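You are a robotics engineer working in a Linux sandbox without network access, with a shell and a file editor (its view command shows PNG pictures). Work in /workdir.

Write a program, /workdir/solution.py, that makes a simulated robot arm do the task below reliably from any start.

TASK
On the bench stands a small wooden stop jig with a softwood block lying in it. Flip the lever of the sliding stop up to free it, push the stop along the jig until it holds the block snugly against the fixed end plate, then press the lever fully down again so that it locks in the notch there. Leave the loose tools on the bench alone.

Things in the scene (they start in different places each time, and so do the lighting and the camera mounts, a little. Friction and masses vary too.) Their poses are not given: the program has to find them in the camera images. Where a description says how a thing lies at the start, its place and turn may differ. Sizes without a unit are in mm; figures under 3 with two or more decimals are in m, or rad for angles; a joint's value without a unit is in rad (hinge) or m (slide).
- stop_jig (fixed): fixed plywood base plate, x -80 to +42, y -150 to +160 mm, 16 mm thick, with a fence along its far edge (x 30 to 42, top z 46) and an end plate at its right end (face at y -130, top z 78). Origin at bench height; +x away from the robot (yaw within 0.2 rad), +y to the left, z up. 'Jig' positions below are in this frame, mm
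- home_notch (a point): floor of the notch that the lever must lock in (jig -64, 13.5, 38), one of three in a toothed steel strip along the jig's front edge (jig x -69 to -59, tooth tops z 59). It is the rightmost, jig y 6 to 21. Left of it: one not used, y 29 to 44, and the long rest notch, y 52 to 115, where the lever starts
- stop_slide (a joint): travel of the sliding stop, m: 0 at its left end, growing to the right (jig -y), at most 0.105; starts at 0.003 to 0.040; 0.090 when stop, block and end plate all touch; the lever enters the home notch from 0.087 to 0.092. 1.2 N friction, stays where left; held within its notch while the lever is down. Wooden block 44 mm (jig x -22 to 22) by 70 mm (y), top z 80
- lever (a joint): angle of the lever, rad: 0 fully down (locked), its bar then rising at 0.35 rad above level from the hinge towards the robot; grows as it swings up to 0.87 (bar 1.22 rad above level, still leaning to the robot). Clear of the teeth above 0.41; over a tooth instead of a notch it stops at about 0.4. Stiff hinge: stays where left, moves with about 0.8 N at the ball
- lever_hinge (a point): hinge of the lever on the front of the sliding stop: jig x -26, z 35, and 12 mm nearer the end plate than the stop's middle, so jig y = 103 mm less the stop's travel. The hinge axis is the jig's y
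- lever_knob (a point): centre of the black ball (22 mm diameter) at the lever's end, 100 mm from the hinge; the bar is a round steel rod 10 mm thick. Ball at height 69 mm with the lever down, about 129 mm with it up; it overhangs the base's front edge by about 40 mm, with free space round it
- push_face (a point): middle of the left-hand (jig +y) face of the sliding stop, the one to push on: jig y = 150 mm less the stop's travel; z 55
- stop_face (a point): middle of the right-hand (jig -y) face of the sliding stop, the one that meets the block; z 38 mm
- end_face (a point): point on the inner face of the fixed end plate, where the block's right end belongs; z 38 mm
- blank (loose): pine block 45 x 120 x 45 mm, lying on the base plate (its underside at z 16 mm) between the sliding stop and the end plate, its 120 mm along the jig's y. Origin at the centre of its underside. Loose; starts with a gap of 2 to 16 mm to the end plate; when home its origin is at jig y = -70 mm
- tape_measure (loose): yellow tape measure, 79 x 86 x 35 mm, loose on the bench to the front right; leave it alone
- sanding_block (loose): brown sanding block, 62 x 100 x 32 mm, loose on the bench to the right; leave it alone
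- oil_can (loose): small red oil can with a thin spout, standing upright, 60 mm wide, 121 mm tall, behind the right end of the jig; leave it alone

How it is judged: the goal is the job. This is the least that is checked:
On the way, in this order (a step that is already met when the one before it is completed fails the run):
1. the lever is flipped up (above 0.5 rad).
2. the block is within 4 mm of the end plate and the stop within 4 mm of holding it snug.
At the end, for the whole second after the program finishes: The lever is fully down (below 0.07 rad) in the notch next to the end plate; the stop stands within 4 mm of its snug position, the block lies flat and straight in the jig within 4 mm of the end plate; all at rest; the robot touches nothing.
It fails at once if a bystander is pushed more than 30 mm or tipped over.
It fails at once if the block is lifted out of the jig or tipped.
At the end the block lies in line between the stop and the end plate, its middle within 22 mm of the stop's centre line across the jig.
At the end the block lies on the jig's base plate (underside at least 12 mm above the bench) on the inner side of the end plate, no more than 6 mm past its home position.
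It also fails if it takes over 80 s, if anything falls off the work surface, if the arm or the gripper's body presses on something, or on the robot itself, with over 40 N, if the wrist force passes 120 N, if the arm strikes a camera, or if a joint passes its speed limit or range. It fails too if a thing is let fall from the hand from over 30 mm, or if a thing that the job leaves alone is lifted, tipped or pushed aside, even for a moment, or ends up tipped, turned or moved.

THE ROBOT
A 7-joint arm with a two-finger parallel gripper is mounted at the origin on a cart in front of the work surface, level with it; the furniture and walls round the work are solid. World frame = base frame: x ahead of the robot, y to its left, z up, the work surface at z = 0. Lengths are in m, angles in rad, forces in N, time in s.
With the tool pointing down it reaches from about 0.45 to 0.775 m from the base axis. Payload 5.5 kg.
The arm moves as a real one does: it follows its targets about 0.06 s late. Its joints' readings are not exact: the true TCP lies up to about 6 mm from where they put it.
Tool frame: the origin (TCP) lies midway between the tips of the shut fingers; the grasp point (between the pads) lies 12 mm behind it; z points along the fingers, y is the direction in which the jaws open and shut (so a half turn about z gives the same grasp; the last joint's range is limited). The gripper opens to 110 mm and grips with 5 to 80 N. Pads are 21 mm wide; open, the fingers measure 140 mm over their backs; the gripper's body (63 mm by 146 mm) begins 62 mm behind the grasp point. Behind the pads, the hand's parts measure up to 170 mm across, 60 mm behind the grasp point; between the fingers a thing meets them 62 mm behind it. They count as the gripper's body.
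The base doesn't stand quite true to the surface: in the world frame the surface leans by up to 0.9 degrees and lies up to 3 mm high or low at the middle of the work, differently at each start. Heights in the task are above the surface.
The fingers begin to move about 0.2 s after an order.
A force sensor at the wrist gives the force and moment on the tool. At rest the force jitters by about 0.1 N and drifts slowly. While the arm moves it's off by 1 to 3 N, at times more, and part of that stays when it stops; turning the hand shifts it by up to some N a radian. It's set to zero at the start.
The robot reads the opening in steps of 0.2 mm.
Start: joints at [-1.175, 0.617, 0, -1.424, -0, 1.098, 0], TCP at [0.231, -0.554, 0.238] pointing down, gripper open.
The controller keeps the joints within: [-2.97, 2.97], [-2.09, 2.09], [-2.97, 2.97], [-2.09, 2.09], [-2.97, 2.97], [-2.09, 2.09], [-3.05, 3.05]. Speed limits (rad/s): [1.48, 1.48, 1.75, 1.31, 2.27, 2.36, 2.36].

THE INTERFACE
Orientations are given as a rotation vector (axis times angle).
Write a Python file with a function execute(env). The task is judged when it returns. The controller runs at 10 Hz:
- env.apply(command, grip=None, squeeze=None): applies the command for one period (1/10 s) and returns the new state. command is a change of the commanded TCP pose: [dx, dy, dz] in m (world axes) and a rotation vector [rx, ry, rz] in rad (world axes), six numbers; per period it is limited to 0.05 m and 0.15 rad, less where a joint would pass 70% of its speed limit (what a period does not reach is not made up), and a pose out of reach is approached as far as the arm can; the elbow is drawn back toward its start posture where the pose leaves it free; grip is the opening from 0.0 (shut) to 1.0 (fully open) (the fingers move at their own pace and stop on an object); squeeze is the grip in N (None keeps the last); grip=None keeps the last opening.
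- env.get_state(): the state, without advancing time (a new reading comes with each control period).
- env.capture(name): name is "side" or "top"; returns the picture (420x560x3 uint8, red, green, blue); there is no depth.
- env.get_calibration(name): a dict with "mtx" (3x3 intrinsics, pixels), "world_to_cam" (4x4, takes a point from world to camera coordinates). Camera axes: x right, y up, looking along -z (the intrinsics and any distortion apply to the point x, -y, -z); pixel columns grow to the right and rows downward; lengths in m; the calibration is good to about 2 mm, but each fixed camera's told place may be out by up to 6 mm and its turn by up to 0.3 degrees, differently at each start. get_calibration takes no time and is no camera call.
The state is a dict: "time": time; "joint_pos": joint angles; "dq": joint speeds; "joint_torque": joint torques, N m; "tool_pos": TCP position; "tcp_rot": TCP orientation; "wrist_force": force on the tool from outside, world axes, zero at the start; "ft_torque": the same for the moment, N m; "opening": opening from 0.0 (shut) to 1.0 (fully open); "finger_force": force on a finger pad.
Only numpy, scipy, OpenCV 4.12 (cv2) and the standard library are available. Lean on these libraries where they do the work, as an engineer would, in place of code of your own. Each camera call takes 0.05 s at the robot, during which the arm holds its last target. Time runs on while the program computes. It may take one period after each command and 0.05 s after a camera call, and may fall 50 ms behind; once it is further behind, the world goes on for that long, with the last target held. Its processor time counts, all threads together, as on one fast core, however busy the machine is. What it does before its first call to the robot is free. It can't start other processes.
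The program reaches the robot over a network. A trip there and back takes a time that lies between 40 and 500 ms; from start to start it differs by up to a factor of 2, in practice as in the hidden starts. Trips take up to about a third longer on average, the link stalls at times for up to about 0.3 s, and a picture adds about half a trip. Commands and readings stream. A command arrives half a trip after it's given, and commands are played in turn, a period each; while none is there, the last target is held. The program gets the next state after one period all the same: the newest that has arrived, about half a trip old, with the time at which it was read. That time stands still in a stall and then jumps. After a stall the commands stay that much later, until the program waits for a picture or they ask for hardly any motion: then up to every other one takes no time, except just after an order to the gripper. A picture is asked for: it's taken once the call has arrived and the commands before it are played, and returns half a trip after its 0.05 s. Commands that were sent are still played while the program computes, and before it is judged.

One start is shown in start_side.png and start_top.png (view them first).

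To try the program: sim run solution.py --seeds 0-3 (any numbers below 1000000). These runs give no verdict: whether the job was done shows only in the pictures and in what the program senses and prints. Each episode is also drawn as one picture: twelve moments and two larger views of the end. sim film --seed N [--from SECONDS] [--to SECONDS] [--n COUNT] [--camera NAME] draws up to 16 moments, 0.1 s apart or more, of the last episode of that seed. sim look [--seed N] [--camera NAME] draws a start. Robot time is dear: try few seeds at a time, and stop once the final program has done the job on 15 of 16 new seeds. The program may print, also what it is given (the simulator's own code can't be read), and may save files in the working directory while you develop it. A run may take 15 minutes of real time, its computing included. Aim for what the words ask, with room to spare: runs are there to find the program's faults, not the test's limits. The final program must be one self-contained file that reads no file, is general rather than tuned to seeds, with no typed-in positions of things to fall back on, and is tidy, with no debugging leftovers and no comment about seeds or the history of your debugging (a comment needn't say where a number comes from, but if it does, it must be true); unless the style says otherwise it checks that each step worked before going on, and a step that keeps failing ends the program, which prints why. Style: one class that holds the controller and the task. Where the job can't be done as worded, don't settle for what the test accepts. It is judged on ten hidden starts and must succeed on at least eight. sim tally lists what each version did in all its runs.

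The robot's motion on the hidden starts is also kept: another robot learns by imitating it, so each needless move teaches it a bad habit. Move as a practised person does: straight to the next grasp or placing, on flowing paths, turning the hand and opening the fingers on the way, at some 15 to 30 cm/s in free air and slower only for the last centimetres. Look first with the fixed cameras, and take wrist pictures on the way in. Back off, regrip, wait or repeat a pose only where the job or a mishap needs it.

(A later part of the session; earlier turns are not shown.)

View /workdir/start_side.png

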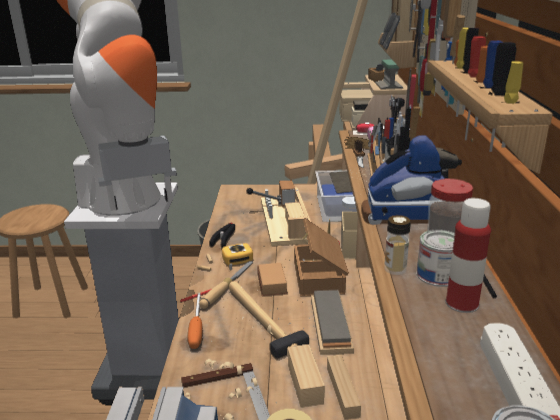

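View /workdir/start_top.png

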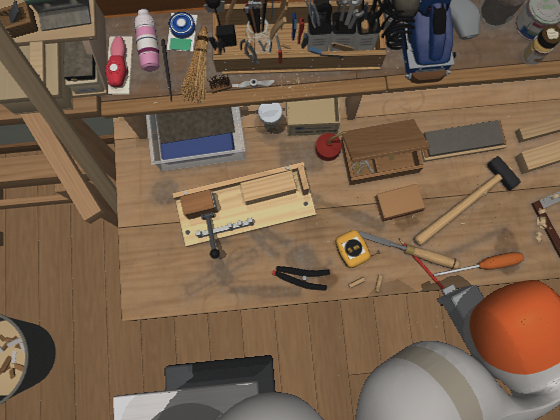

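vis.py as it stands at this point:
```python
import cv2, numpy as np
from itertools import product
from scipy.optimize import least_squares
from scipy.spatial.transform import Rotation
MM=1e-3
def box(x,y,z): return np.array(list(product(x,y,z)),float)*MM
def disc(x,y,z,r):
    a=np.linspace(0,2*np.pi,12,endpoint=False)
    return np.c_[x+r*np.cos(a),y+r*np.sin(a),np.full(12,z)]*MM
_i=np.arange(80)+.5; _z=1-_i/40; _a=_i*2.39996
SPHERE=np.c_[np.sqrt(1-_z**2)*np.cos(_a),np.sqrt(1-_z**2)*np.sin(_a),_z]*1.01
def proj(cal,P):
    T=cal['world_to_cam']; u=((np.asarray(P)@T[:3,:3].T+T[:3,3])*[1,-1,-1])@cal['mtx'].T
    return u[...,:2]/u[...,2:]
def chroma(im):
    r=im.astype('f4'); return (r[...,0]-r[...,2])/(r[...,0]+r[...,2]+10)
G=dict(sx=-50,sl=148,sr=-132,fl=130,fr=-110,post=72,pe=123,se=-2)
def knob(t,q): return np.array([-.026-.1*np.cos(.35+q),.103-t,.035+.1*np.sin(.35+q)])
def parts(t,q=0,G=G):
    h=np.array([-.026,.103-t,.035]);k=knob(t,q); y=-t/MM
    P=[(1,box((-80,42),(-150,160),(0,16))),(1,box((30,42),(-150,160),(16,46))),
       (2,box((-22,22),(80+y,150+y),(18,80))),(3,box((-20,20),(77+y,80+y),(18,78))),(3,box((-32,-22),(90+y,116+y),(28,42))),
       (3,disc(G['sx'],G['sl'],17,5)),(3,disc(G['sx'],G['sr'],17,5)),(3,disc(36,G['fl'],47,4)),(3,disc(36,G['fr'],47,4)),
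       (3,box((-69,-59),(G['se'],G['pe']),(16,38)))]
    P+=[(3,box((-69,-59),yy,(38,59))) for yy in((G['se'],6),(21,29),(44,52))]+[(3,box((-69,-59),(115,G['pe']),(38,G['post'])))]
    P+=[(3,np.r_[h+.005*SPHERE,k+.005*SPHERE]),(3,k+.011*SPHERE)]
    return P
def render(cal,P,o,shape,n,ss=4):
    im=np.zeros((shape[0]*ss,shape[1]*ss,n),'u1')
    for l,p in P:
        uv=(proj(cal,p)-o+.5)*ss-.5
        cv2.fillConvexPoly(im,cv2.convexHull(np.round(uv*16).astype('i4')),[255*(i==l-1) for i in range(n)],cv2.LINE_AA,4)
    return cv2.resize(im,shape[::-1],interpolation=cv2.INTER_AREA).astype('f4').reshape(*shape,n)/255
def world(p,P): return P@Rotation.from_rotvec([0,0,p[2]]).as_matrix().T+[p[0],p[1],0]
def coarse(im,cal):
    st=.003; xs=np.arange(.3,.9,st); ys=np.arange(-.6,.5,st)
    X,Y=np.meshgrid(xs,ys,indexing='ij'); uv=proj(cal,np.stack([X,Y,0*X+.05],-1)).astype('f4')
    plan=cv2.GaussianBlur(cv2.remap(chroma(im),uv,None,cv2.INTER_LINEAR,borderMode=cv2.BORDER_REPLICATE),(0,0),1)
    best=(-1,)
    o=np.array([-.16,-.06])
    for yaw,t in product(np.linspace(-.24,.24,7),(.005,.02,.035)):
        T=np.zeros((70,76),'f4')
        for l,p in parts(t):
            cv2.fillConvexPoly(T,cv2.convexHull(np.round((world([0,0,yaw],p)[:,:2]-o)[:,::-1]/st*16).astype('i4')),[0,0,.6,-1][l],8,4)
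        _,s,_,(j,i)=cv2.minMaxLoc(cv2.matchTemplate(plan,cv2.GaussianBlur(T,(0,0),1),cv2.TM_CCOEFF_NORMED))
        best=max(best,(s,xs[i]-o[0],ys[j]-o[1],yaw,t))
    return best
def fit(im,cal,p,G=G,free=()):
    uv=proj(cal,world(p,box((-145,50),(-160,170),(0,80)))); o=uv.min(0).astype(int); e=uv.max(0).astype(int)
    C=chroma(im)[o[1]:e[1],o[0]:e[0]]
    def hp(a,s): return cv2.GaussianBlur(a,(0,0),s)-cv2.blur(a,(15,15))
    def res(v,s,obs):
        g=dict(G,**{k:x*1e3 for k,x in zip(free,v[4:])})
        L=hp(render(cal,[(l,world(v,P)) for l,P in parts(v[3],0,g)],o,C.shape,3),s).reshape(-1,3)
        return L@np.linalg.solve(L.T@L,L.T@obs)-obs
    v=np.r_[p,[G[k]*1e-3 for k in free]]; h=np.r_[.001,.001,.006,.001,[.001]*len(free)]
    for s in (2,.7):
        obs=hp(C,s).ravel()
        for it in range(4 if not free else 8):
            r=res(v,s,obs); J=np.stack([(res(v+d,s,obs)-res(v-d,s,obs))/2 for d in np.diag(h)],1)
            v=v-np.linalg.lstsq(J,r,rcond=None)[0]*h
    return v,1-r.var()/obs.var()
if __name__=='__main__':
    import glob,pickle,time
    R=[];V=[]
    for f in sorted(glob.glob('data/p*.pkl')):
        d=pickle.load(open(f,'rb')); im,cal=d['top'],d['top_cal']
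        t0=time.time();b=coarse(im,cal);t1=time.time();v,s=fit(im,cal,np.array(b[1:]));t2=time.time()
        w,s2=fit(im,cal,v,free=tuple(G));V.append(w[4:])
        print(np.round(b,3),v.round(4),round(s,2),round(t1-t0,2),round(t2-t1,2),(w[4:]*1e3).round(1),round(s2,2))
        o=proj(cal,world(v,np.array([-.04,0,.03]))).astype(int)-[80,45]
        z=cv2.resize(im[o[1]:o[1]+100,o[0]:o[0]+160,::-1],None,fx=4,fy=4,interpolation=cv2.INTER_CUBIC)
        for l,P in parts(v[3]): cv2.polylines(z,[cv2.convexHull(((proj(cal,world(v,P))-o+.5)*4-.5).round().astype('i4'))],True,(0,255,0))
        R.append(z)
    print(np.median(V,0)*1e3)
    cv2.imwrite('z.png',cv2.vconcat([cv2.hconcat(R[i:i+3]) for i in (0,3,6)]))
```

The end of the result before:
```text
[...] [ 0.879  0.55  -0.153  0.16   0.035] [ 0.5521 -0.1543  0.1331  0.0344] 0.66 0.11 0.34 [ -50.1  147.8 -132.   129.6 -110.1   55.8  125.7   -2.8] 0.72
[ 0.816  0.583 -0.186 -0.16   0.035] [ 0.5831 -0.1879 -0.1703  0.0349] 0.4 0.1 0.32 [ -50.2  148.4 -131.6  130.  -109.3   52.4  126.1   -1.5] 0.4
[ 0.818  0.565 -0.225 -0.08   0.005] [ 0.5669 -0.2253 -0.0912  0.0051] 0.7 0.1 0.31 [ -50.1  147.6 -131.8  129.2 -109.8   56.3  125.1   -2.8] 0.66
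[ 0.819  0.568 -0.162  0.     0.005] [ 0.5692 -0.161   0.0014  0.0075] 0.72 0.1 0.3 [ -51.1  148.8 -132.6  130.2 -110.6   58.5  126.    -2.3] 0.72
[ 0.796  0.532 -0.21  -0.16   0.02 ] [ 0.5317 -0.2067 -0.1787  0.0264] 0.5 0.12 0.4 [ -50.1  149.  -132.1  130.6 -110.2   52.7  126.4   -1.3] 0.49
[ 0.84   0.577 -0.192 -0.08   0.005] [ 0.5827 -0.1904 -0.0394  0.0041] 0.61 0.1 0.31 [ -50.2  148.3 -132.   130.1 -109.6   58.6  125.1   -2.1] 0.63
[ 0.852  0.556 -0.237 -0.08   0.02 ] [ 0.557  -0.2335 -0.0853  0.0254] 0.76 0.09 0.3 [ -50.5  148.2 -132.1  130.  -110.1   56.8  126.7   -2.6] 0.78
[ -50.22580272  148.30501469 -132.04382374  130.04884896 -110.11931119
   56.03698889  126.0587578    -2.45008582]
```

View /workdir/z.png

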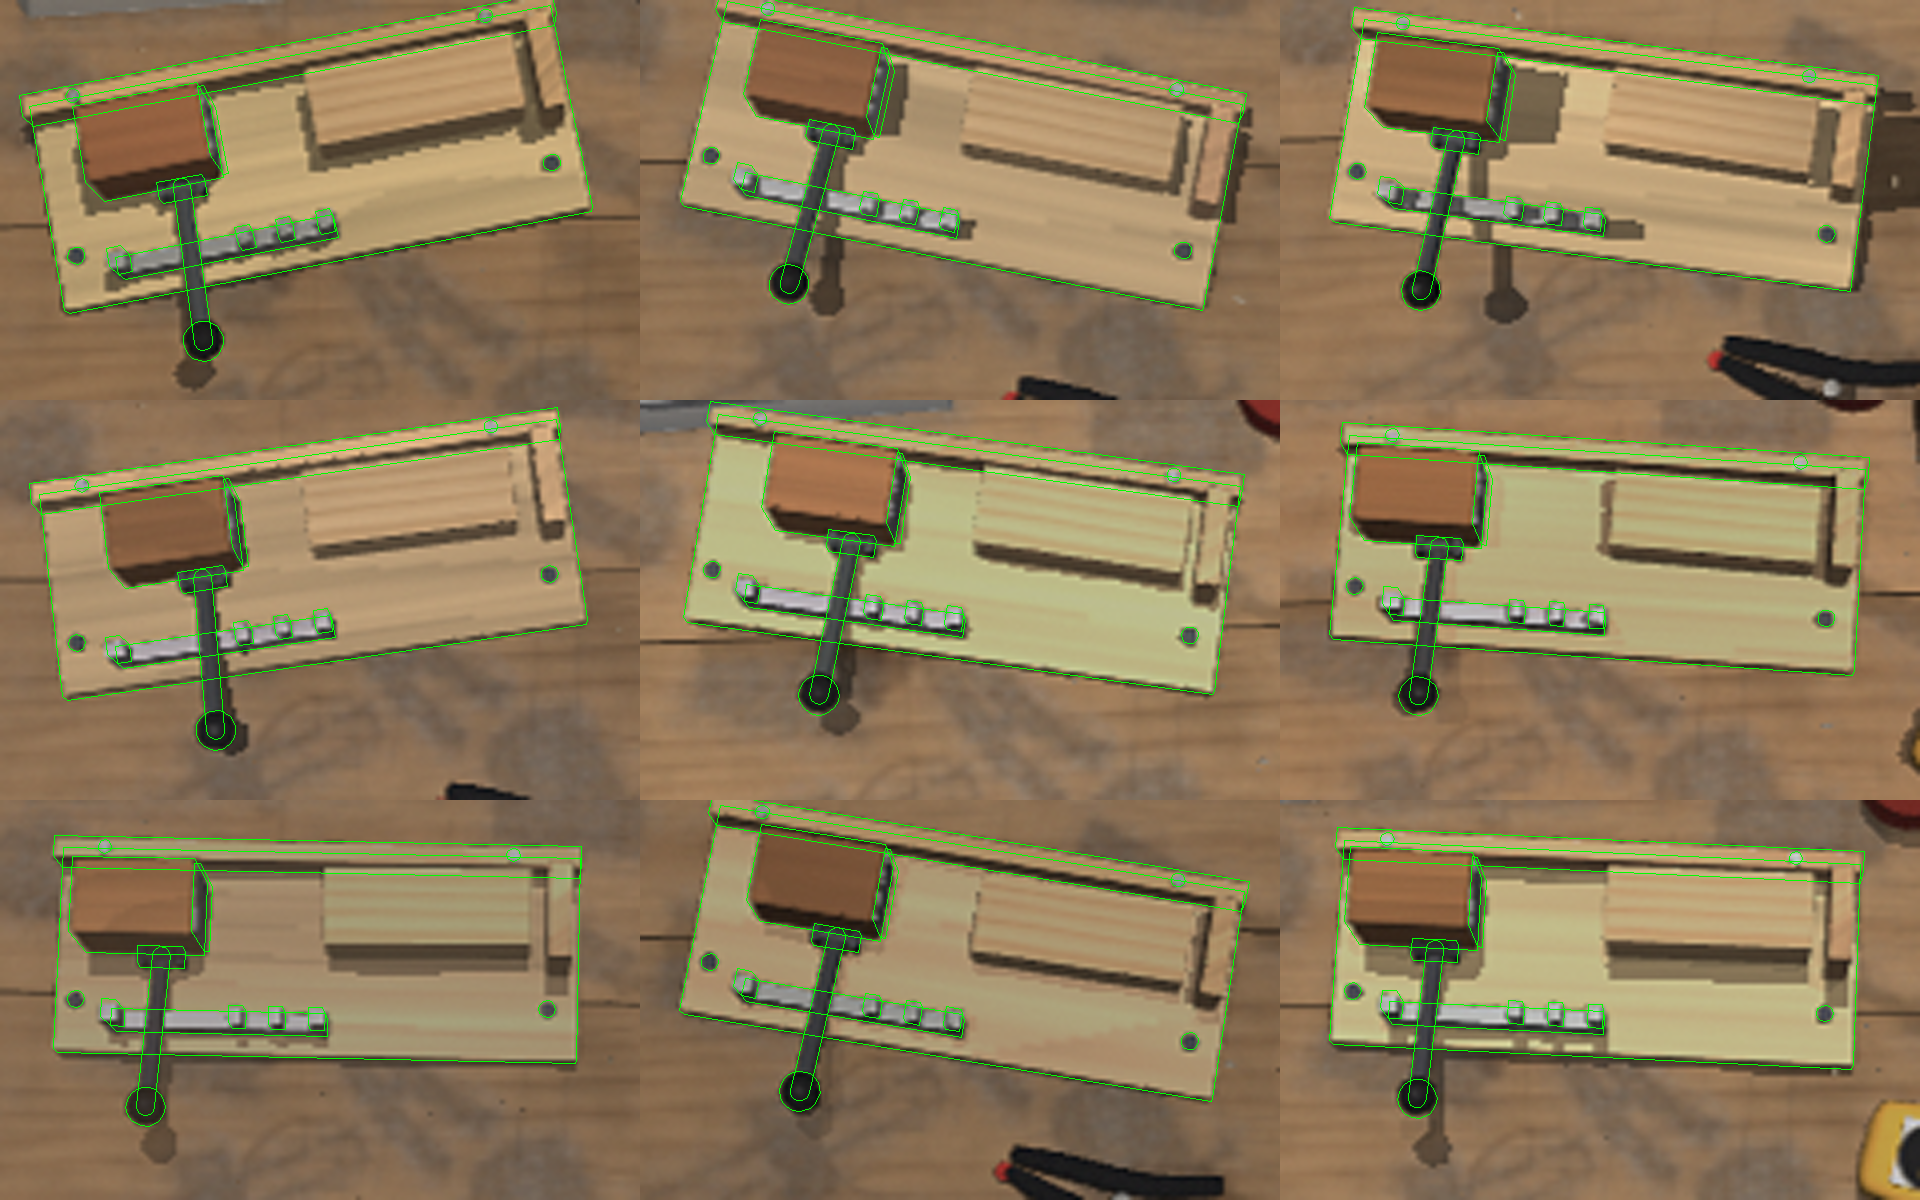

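```bash
cd /workdir; sed -i "s/post=72,pe=123/post=59,pe=125/; s/(77+y,80+y)/(80+y,83+y)/; s/(80+y,150+y)/(83+y,150+y)/; s/cv2.LINE_AA,4/8,4/" vis.py
sed '/^if __name__/,$d' vis.py > ex1.py; cat >> ex1.py <<'E'
import pickle
def execute(env):
    top=env.capture('top'); side=env.capture('side'); ct=env.get_calibration('top'); cs=env.get_calibration('side')
    v,s=fit(top,ct,np.array(coarse(top,ct)[1:])); print(v,s)
    st=env.get_state(); S=dict(p=st['tool_pos'].copy(),R=Rotation.from_rotvec(st['tcp_rot'])); log=[]; pics=[]
    Rg=Rotation.from_rotvec([0,0,v[2]])*Rotation.from_rotvec([0,np.pi,0])
    def step(p,R=None,grip=None,sq=None):
        R=S['R'] if R is None else R
        s=env.apply(np.r_[p-S['p'],(R*S['R'].inv()).as_rotvec()],grip,sq); S['p']=p;S['R']=R; log.append((p,s)); return s
    def move(way,grip=None,R=None,sq=None):
        P=np.array([S['p']]+[world(v,np.array(w[0])) for w in way]); T=np.r_[0,np.cumsum(np.linalg.norm(np.diff(P,axis=0),axis=1)/[w[1] for w in way])]
        t=np.arange(-.3,T[-1]+.4,.1); Q=np.stack([np.convolve(np.interp(t,T,P[:,i]),np.ones(4)/4,'valid') for i in range(3)],1)[1:]
        R0=S['R']
        for i,q in enumerate(Q):
            u=(i+1)/len(Q);u=u*u*(3-2*u)
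            step(q,None if R is None else Rotation.from_rotvec((R*R0.inv()).as_rotvec()*u)*R0,grip,sq)
    def wait(n,grip=None,sq=None):
        for i in range(n): step(S['p'],None,grip,sq)
    def snap(n):
        a=env.capture('side');b=env.capture('top');pics.append((n,a,b,env.get_state(),len(log)))
    t=v[3];k=knob(t,0); up=np.array([0,0,1.])
    move([(k+[0,-.05,.08],.25),(k+.035*up,.15)],.5,Rg); wait(1); snap('hover')
    move([(k-.012*up,.08)]); wait(1); snap('around')
    wait(10,0,8); snap('grip')
    move([(knob(t,q)-.012*up,.08) for q in np.linspace(0,.72,8)[1:]]); wait(2); snap('up')
    wait(5,.4); k=knob(t,.72)
    move([(k+.03*up,.1)])
    move([(np.array([0,.175-t,.13]),.15),(np.array([0,.178-t,.06]),.1)],0); wait(2); snap('behind')
    move([(np.array([0,.15-.09+.027,.06]),.08)])
    f0=log[-1][1]['wrist_force']; ey=Rotation.from_rotvec([0,0,v[2]]).apply([0,1,0])
    for i in range(40):
        s=step(S['p']-.0008*ey)
        if (s['wrist_force']-f0)@ey>6: break
    wait(5); snap('snug')
    pickle.dump(dict(top=top,side=side,ct=ct,cs=cs,v=v,log=log,pics=pics),open('/workdir/data/ex1.pkl','wb'))
    Ri=Rotation.from_rotvec([0,0,-v[2]])
    for p,s in log: print('%.2f'%s['time'],(Ri.apply(p-[v[0],v[1],0])*1e3).round(1),(Ri.apply(s['tool_pos']-[v[0],v[1],0])*1e3).round(1),Ri.apply(s['wrist_force']).round(1),round(s['opening']*110,1),round(s['finger_force'],1),s['joint_pos'][3].round(2))
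E
sim run ex1.py --seeds 0 --film; ls pics
```

```text
seed 0: ran (19.6 s, 0.1 s of it while the program computed)
  peaks (forces smoothed over 0.04 s; joint_speed as a share of its limit): {'wrist_N': 35.93, 'joint_speed': 0.41}
  printed:
    [ 0.55024878 -0.19976823 -0.2057674   0.02430812] 0.5350726
    0.87 [-238.3 -405.6  236.3] [-239.9 -411.6  237.5] [ 0.  -0.  -0.1] 110.0 0.0 -1.42
    0.97 [-235.  -393.8  233.9] [-239.9 -411.6  237.5] [-0.  -0.2  0.1] 110.0 0.0 -1.42
    1.03 [-230.2 -376.   230.4] [-239.7 -410.6  237.3] [-0.6 -1.4  0.7] 110.0 0.0 -1.43
    1.12 [-223.8 -352.4  225.6] [-238.4 -406.2  236.4] [-0.2 -1.3  0.1] 110.0 0.0 -1.44
    1.26 [-217.3 -328.7  220.9] [-234.4 -391.3  233.4] [-1.4 -2.6  0.6] 87.2 0.0 -1.48
    1.37 [-210.8 -305.   216.2] [-228.8 -371.2  229.4] [-1.4  0.4 -0.7] 59.1 0.0 -1.52
    1.45 [-204.4 -281.3  211.4] [-223.4 -351.5  225.5] [-0.2 -1.3 -0.2] 55.6 0.0 -1.57
    1.53 [-197.9 -257.6  206.7] [-218.  -331.7  221.5] [-1.6  0.6 -0.6] 55.0 0.0 -1.61
    1.66 [-191.5 -233.9  201.9] [-209.9 -302.1  215.6] [0.1 0.1 0.7] 55.0 0.0 -1.67
    1.73 [-185.  -210.3  197.2] [-205.1 -284.3  212. ] [ 0.2  1.1 -0.1] 55.0 0.0 -1.7
    1.87 [-178.6 -186.6  192.4] [-196.5 -252.7  205.7] [ 0.2 -0.2 -0. ] 55.0 0.0 -1.75
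    1.93 [-172.1 -162.9  187.7] [-192.2 -236.9  202.5] [0.5 0.3 0.6] 55.0 0.0 -1.78
    2.02 [-165.7 -139.2  182.9] [-186.3 -215.2  198.2] [ 0.   0.5 -0.7] 55.0 0.0 -1.81
    2.17 [-159.2 -115.5  178.2] [-178.5 -186.3  192.4] [-1.5 -1.8 -0.1] 55.0 0.0 -1.84
    2.27 [-152.8  -91.8  173.4] [-172.9 -166.2  188.3] [-0.3  0.5  0.7] 55.0 0.0 -1.86
    2.33 [-146.3  -68.2  168.7] [-169.6 -154.2  185.9] [-0.7  1.1  0.5] 55.0 0.0 -1.87
    2.45 [-139.9  -44.5  164. ] [-161.5 -124.4  180. ] [-1.   0.7 -0.5] 55.0 0.0 -1.9
    2.57 [-133.4  -20.8  159.2] [-154.   -96.8  174.4] [-1.  -0.6  0.6] 55.0 0.0 -1.92
    2.65 [-127.6    1.6  153.9] [-148.6  -77.1  170.5] [-0.2 -0.4  0.1] 55.0 0.0 -1.92
    2.77 [-123.5   20.9  147.3] [-141.1  -49.5  165. ] [-0.3  1.8 -1.5] 55.0 0.0 -1.93
    2.83 [-120.9   37.   139.4] [-137.3  -35.7  162.2] [-1.5  0.2  0.2] 55.0 0.0 -1.93
    2.94 [-119.9   50.   130.1] [-130.1   -8.7  156.4] [ 0.1  0.7 -0.2] 55.0 0.0 -1.94
    3.03 [-119.9   61.1  120.1] [-125.6   10.5  150.9] [-0.1 -0.9  1.8] 55.0 0.0 -1.93
    3.16 [-119.9   69.7  112.4] [-121.5   32.3  141.7] [-1.5 -0.4 -0.6] 55.0 0.0 -1.94
    3.25 [-119.9   75.5  107.2] [-120.2   45.2  133.6] [-0.8 -0.8  0.5] 55.0 0.0 -1.94
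    3.31 [-119.9   78.5  104.5] [-119.8   52.3  128. ] [ 0.  -0.9 -0.2] 55.0 0.0 -1.94
    3.47 [-119.9   78.7  104.3] [-119.9   68.   114. ] [-1.5  0.5 -0.9] 55.0 0.0 -1.95
    3.52 [-119.9   78.7  104.3] [-120.    72.   110.4] [-0.8 -0.  -1. ] 55.0 0.0 -1.95
    4.48 [-119.9   78.7  102.3] [-119.9   78.7  104.3] [-1.5 -0.5 -0.2] 55.0 0.0 -1.95
    4.56 [-119.9   78.7   98.3] [-119.9   78.7  104.3] [-1.3 -0.4 -0.2] 55.0 0.0 -1.95
    4.67 [-119.9   78.7   92.3] [-119.9   78.7  104. ] [-1.3 -1.   0.2] 55.0 0.0 -1.95
    4.76 [-119.9   78.7   84.3] [-119.9   78.7  102. ] [-1.4 -0.9  0.5] 55.0 0.0 -1.95
    4.87 [-119.9   78.7   76.3] [-119.9   78.7   97.5] [-1.1 -1.   0.7] 55.0 0.0 -1.95
    4.93 [-119.9   78.7   68.5] [-119.9   78.7   93.6] [-1.2  0.3  0.8] 55.0 0.0 -1.95
    5.08 [-119.9   78.7   62.8] [-119.9   78.7   82.5] [-1.2 -0.7 -0.2] 55.0 0.0 -1.95
    5.17 [-119.9   78.7   59. ] [-119.9   78.7   75.3] [-1.6 -2.  -0.4] 55.0 0.0 -1.95
    5.26 [-119.9   78.7   57.3] [-119.9   78.7   69.1] [-1.  -1.2 -0.5] 55.0 0.0 -1.95
    5.38 [-119.9   78.7   57.3] [-120.    78.7   62.4] [-1.6 -0.2 -0.5] 55.0 0.0 -1.95
    6.25 [-119.9   78.7   57.3] [-119.9   78.7   57.3] [-1.4 -0.6 -0. ] 55.0 0.0 -1.95
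    6.33 [-119.9   78.7   57.3] [-119.9   78.7   57.3] [-1.2 -0.7 -0.2] 55.0 0.0 -1.95
    6.40 [-119.9   78.7   57.3] [-119.9   78.7   57.3] [-1.4 -0.8 -0.2] 55.0 0.0 -1.95
    6.55 [-119.9   78.7   57.3] [-119.9   78.7   57.3] [-1.3 -0.7 -0.1] 55.0 0.0 -1.95
    6.65 [-119.9   78.7   57.3] [-119.9   78.7   57.3] [-1.4 -0.7 -0.3] 32.1 0.0 -1.95
    6.74 [-119.9   78.7   57.3] [-120.    78.7   57.3] [-1.8  0.6  0.2] 21.2 8.0 -1.95
    6.83 [-119.9   78.7   57.3] [-119.9   78.7   57.3] [-1.6  0.2  0.2] 21.2 8.0 -1.95
    6.93 [-119.9   78.7   57.3] [-120.    78.7   57.3] [-1.6  0.1  0.3] 21.2 8.0 -1.95
    7.01 [-119.9   78.7   57.3] [-120.    78.7   57.3] [-1.6 -0.   0.3] 21.2 8.0 -1.95
    7.14 [-119.9   78.7   57.3] [-120.    78.7   57.3] [-1.6  0.   0.2] 21.2 8.0 -1.95
    7.97 [-119.2   78.7   59.1] [-120.    78.7   57.3] [-1.7  0.   0.1] 21.2 8.0 -1.95
    8.09 [-117.5   78.7   62.7] [-120.    78.7   57.3] [-1.7  0.2  0.1] 21.2 8.0 -1.95
    8.20 [-114.7   78.7   68.1] [-120.    78.7   57.4] [-1.8  0.1 -1.9] 21.2 8.0 -1.95
    8.28 [-110.8   78.7   75. ] [-119.5   78.7   58.5] [-1.8 -0.2 -1.7] 21.2 8.0 -1.95
    8.36 [-106.4   78.7   81.6] [-118.5   78.7   60.7] [-2.3 -1.3 -1.2] 21.2 8.0 -1.95
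    8.47 [-101.5   78.7   87.9] [-116.    78.7   66. ] [-2.8 -0.5 -1. ] 21.2 8.0 -1.94
    8.57 [-96.   78.7  93.7] [-112.4   78.7   72.3] [-0.4  0.2 -3.4] 21.2 8.0 -1.93
    8.69 [-90.1  78.7  99.1] [-107.2   78.7   80.2] [ 2.2 -0.1 -4.9] 21.2 8.0 -1.92
    8.79 [-83.9  78.7 104. ] [-102.2   78.7   86.6] [ 4.6  0.9 -6.7] 21.2 8.0 -1.9
    8.90 [-79.   78.7 107.5] [-96.4  78.8  92.9] [ 4.5  0.2 -8.5] 21.2 8.0 -1.88
    9.00 [-75.7  78.7 109.7] [-90.6  78.8  98.3] [ 4.1 -0.1 -8.4] 21.2 8.0 -1.86
    9.07 [-74.   78.7 110.7] [-86.   78.8 102.1] [ 3.5  0.1 -9.1] 21.2 8.0 -1.85
    9.18 [-74.   78.7 110.7] [-80.2  78.8 106.3] [  4.6   0.5 -11.6] 21.2 8.0 -1.83
    9.29 [-74.   78.7 110.7] [-76.2  78.8 109.1] [  5.3   0.7 -12.8] 21.2 8.0 -1.82
    10.16 [-74.   78.7 110.7] [-73.8  78.8 110.5] [  5.2   0.7 -13.6] 21.2 8.0 -1.81
    10.29 [-74.   78.7 110.7] [-73.8  78.8 110.6] [  5.2   0.5 -13.7] 21.2 8.0 -1.81
    10.40 [-74.   78.7 110.7] [-73.8  78.7 110.5] [  5.1   0.6 -13.7] 21.2 8.0 -1.81
    10.50 [-74.   78.7 110.7] [-73.8  78.8 110.5] [  5.2   0.5 -13.7] 21.2 8.0 -1.81
    10.59 [-74.   78.7 110.7] [-74.   78.7 110.6] [-1.3 -0.5  0.2] 32.6 0.0 -1.81
    10.72 [-74.   78.7 113.2] [-74.   78.7 110.7] [-1.3 -0.6  0. ] 43.3 0.0 -1.81
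    10.82 [-74.   78.7 118.2] [-74.   78.7 110.7] [-1.4 -0.6 -0.2] 43.9 0.0 -1.81
    10.89 [-74.   78.7 125.7] [-74.   78.7 110.8] [-1.1 -0.7 -0.7] 43.9 0.0 -1.81
    11.01 [-74.   78.7 135.7] [-74.1  78.7 113.2] [-1.2 -0.7 -1.4] 44.1 0.0 -1.81
    11.11 [-74.   78.7 143.7] [-74.1  78.7 118.1] [-1.4 -1.3 -1.7] 44.1 0.0 -1.81
    11.21 [-74.   78.7 149.2] [-74.1  78.7 125.5] [-2.   0.2 -2. ] 44.1 0.0 -1.81
    11.28 [-74.   78.7 152.2] [-74.1  78.7 131.9] [-2.1 -0.7  0.1] 44.1 0.0 -1.8
    11.41 [-74.   78.7 152.7] [-73.9  78.7 143.3] [-0.7 -1.3  0.1] 44.1 0.0 -1.8
    11.52 [-71.4  81.2 151.9] [-73.9  78.7 149.3] [-1.4 -0.7  0.3] 44.1 0.0 -1.8
    11.57 [-66.1  86.4 150.3] [-73.9  78.7 150.9] [-1.5 -0.3 -0.1] 44.1 0.0 -1.8
    11.70 [-58.3  94.  147.9] [-73.9  78.8 152.7] [-2.5 -2.   0.6] 44.1 0.0 -1.8
    11.78 [-47.8 104.2 144.7] [-72.2  80.4 152.2] [-1.4 -1.2  0.2] 44.1 0.0 -1.79
    11.88 [-37.3 114.4 141.4] [-68.1  84.3 151. ] [-1.8 -1.5 -0.4] 42.4 0.0 -1.78
    12.00 [-26.8 124.7 138.2] [-59.2  93.  148.2] [-2.1 -2.4 -0.4] 7.6 0.0 -1.75
    12.11 [-16.3 134.9 135. ] [-48.2 103.7 144.9] [-1.1 -0.7  0. ] 0.8 0.0 -1.72
    12.21 [ -8.3 142.8 130.2] [-37.7 114.  141.6] [-1.2 -1.4  0.5] 0.4 0.0 -1.68
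    12.28 [ -2.9 148.2 123.6] [-30.7 120.8 139.4] [-2.   0.3 -0.3] 0.4 0.0 -1.66
    12.41 [-1.000e-01  1.512e+02  1.154e+02] [-16.8 134.3 135.1] [-1.4  1.1  0.2] 0.4 0.0 -1.61
    12.51 [  0.  151.7 105.5] [ -8.7 142.4 130.3] [-0.8  1.8  0.2] 0.4 0.0 -1.58
    12.58 [ -0.  152.2  95.5] [ -4.3 146.7 125.6] [-1.   0.1  0. ] 0.4 0.0 -1.57
    12.68 [ -0.  152.6  85.5] [ -1.1 150.2 118.6] [-1.5 -0.9 -0.2] 0.4 0.0 -1.56
    12.80 [ -0.  153.   75.5] [1.000e-01 1.518e+02 1.068e+02] [-1.8 -0.2  0. ] 0.4 0.0 -1.56
    12.91 [ -0.  153.4  67.9] [  0.  152.2  95.9] [-1.4 -0.9 -0.4] 0.4 0.0 -1.56
    12.99 [ -0.  153.6  62.8] [  0.  152.5  87.6] [-1.3 -1.4  0.1] 0.4 0.0 -1.56
    13.11 [ -0.  153.7  60.1] [ -0.  153.   76.1] [-1.5  0.1 -1.2] 0.4 0.0 -1.56
    13.20 [  0.  153.7  60. ] [ -0.  153.3  68.9] [-1.5 -0.6 -0.6] 0.4 0.0 -1.56
    13.31 [  0.  153.7  60. ] [-1.000e-01  1.535e+02  6.310e+01] [-1.3 -0.8 -1.4] 0.4 0.0 -1.56
    13.39 [  0.  153.7  60. ] [-1.000e-01  1.537e+02  6.060e+01] [-0.9 -0.6 -0.8] 0.4 0.0 -1.56
    14.32 [ -0.  151.7  60. ] [  0.  153.7  60. ] [-1.9 -0.4  0.2] 0.4 0.0 -1.56
    14.43 [  0.  147.7  60. ] [  0.  153.7  60. ] [-1.8 -0.5 -0. ] 0.4 0.0 -1.56
    14.53 [  0.  141.7  60. ] [  0.  153.5  60. ] [-1.8  0.3  0.3] 0.4 0.0 -1.56
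    14.62 [  0.  133.7  60. ] [ -0.  151.9  60. ] [-1.6  0.1 -0. ] 0.4 0.0 -1.56
    14.69 [  0.  125.7  60. ] [ -0.  149.3  60. ] [-1.4 -0.3 -0.2] 0.4 0.0 -1.56
    14.78 [ -0.  117.7  60. ] [  0. 145.  60.] [-1.  -0.4  0.7] 0.4 0.0 -1.56
    14.91 [ -0.  109.7  60. ] [1.000e-01 1.357e+02 6.000e+01] [-0.8 -1.9 -1.6] 0.4 0.7 -1.56
    15.00 [  0.  101.7  60. ] [1.000e-01 1.295e+02 6.000e+01] [-0.4  1.3 -1.5] 0.4 0.9 -1.57
    15.12 [ 0. 95. 60.] [1.000e-01 1.202e+02 6.000e+01] [-0.2  1.4 -0.5] 0.4 0.8 -1.57
    15.21 [ 0.  90.3 60. ] [1.000e-01 1.128e+02 6.000e+01] [-0.1  0.8 -0.4] 0.4 0.8 -1.57
    15.32 [ 0.  87.7 60. ] [1.000e-01 1.035e+02 6.000e+01] [-0.7  0.9 -1.2] 0.4 0.8 -1.57
    15.43 [ 0. 87. 60.] [ 0.1 96.5 60. ] [ 0.6  0.7 -0.4] 0.4 0.8 -1.57
    15.47 [ 0.  86.2 60. ] [ 0.1 93.7 60. ] [-0.3  0.3 -0.5] 0.4 0.7 -1.57
    15.62 [ 0.  85.4 60. ] [ 0.1 88.5 60. ] [ 1.   0.9 -0.4] 0.4 0.8 -1.57
    15.71 [ 0.  84.6 60. ] [ 0.1 87.3 60. ] [ 0.5  1.2 -0.3] 0.4 0.7 -1.57
    15.79 [ 0.  83.8 60. ] [ 0.1 86.7 60. ] [ 0.6  1.4 -1. ] 0.4 0.7 -1.57
    15.93 [ 0. 83. 60.] [ 0.1 85.7 60. ] [ 0.   1.4 -1.1] 0.4 0.7 -1.57
    16.02 [ 0.  82.2 60. ] [ 0.1 84.9 60. ] [ 0.2  0.9 -0.6] 0.4 0.7 -1.57
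    16.10 [ 0.  81.4 60. ] [ 0.1 84.3 60. ] [ 0.2  1.4 -0.5] 0.4 0.7 -1.57
    16.23 [ 0.  80.6 60. ] [ 0.1 83.2 60. ] [ 0.   1.2 -0.8] 0.4 0.7 -1.57
    16.31 [ 0.  79.8 60. ] [ 0.1 82.6 60. ] [-0.2  0.7 -0.5] 0.4 0.7 -1.57
    16.40 [ 0. 79. 60.] [ 0.1 81.9 60. ] [-0.6  0.6 -0.6] 0.4 0.7 -1.57
    16.52 [ 0.  78.2 60. ] [ 0.1 80.9 60. ] [-0.3  1.3 -0.4] 0.4 0.7 -1.57
    16.61 [ 0.  77.4 60. ] [ 0.1 80.2 60. ] [ 0.1  1.2 -0.9] 0.4 0.7 -1.57
    16.69 [ 0.  76.6 60. ] [ 0.1 79.6 60. ] [-0.6  1.4 -0.8] 0.4 0.7 -1.57
    16.82 [ 0.  75.8 60. ] [ 0.1 78.6 60. ] [ 0.   1.2 -0.9] 0.4 0.7 -1.57
    16.93 [ 0. 75. 60.] [ 0.1 78.3 60. ] [ 0.4 11.4 -0.8] 0.4 5.9 -1.57
    17.03 [ 0. 75. 60.] [ 0.1 78.1 60. ] [-0.  20.   0.2] 0.4 10.3 -1.57
    17.12 [ 0. 75. 60.] [ 0.1 78.  60. ] [-0.2 27.   0.8] 0.4 13.7 -1.57
    17.18 [ 0. 75. 60.] [ 0.1 77.9 60.1] [-0.6 32.3  1.2] 0.4 16.4 -1.57
    17.32 [ 0. 75. 60.] [ 0.1 77.9 60.1] [-0.4 35.2  1.3] 0.4 17.9 -1.57
    17.42 [ 0. 75. 60.] [ 0.1 77.9 60.1] [-0.5 35.3  1.2] 0.4 17.9 -1.57
seed 0 drawn, picture: /workdir/pics/film_11_0.png
1 run
film_11_0.png
look_1.png
look_2.png
```

View /workdir/pics/film_11_0.png

```bash
cd /workdir; cat > show.py <<'E'
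from vis import *; import pickle
d=pickle.load(open('data/ex1.pkl','rb')); A=[];B=[]
for n,a,b,s,i in d['pics']:
    p=d['log'][i-1][0]
    for im,cal,L in((a,d['cs'],A),(b,d['ct'],B)):
        o=proj(cal,world(d['v'],np.array([-.06,.08,.11]))).astype(int)-[55,65]
        z=cv2.resize(im[o[1]:o[1]+110,o[0]:o[0]+110,::-1],None,fx=6,fy=6,interpolation=cv2.INTER_CUBIC)
        cv2.circle(z,((proj(cal,p)-o+.5)*6).astype(int),3,(0,255,0),-1); L.append(z)
cv2.imwrite('z.png',cv2.vconcat([cv2.hconcat(A[:3]),cv2.hconcat(A[3:]),cv2.hconcat([B[0],B[3],B[5]])]))
E
python3 show.py
```

View /workdir/z.png

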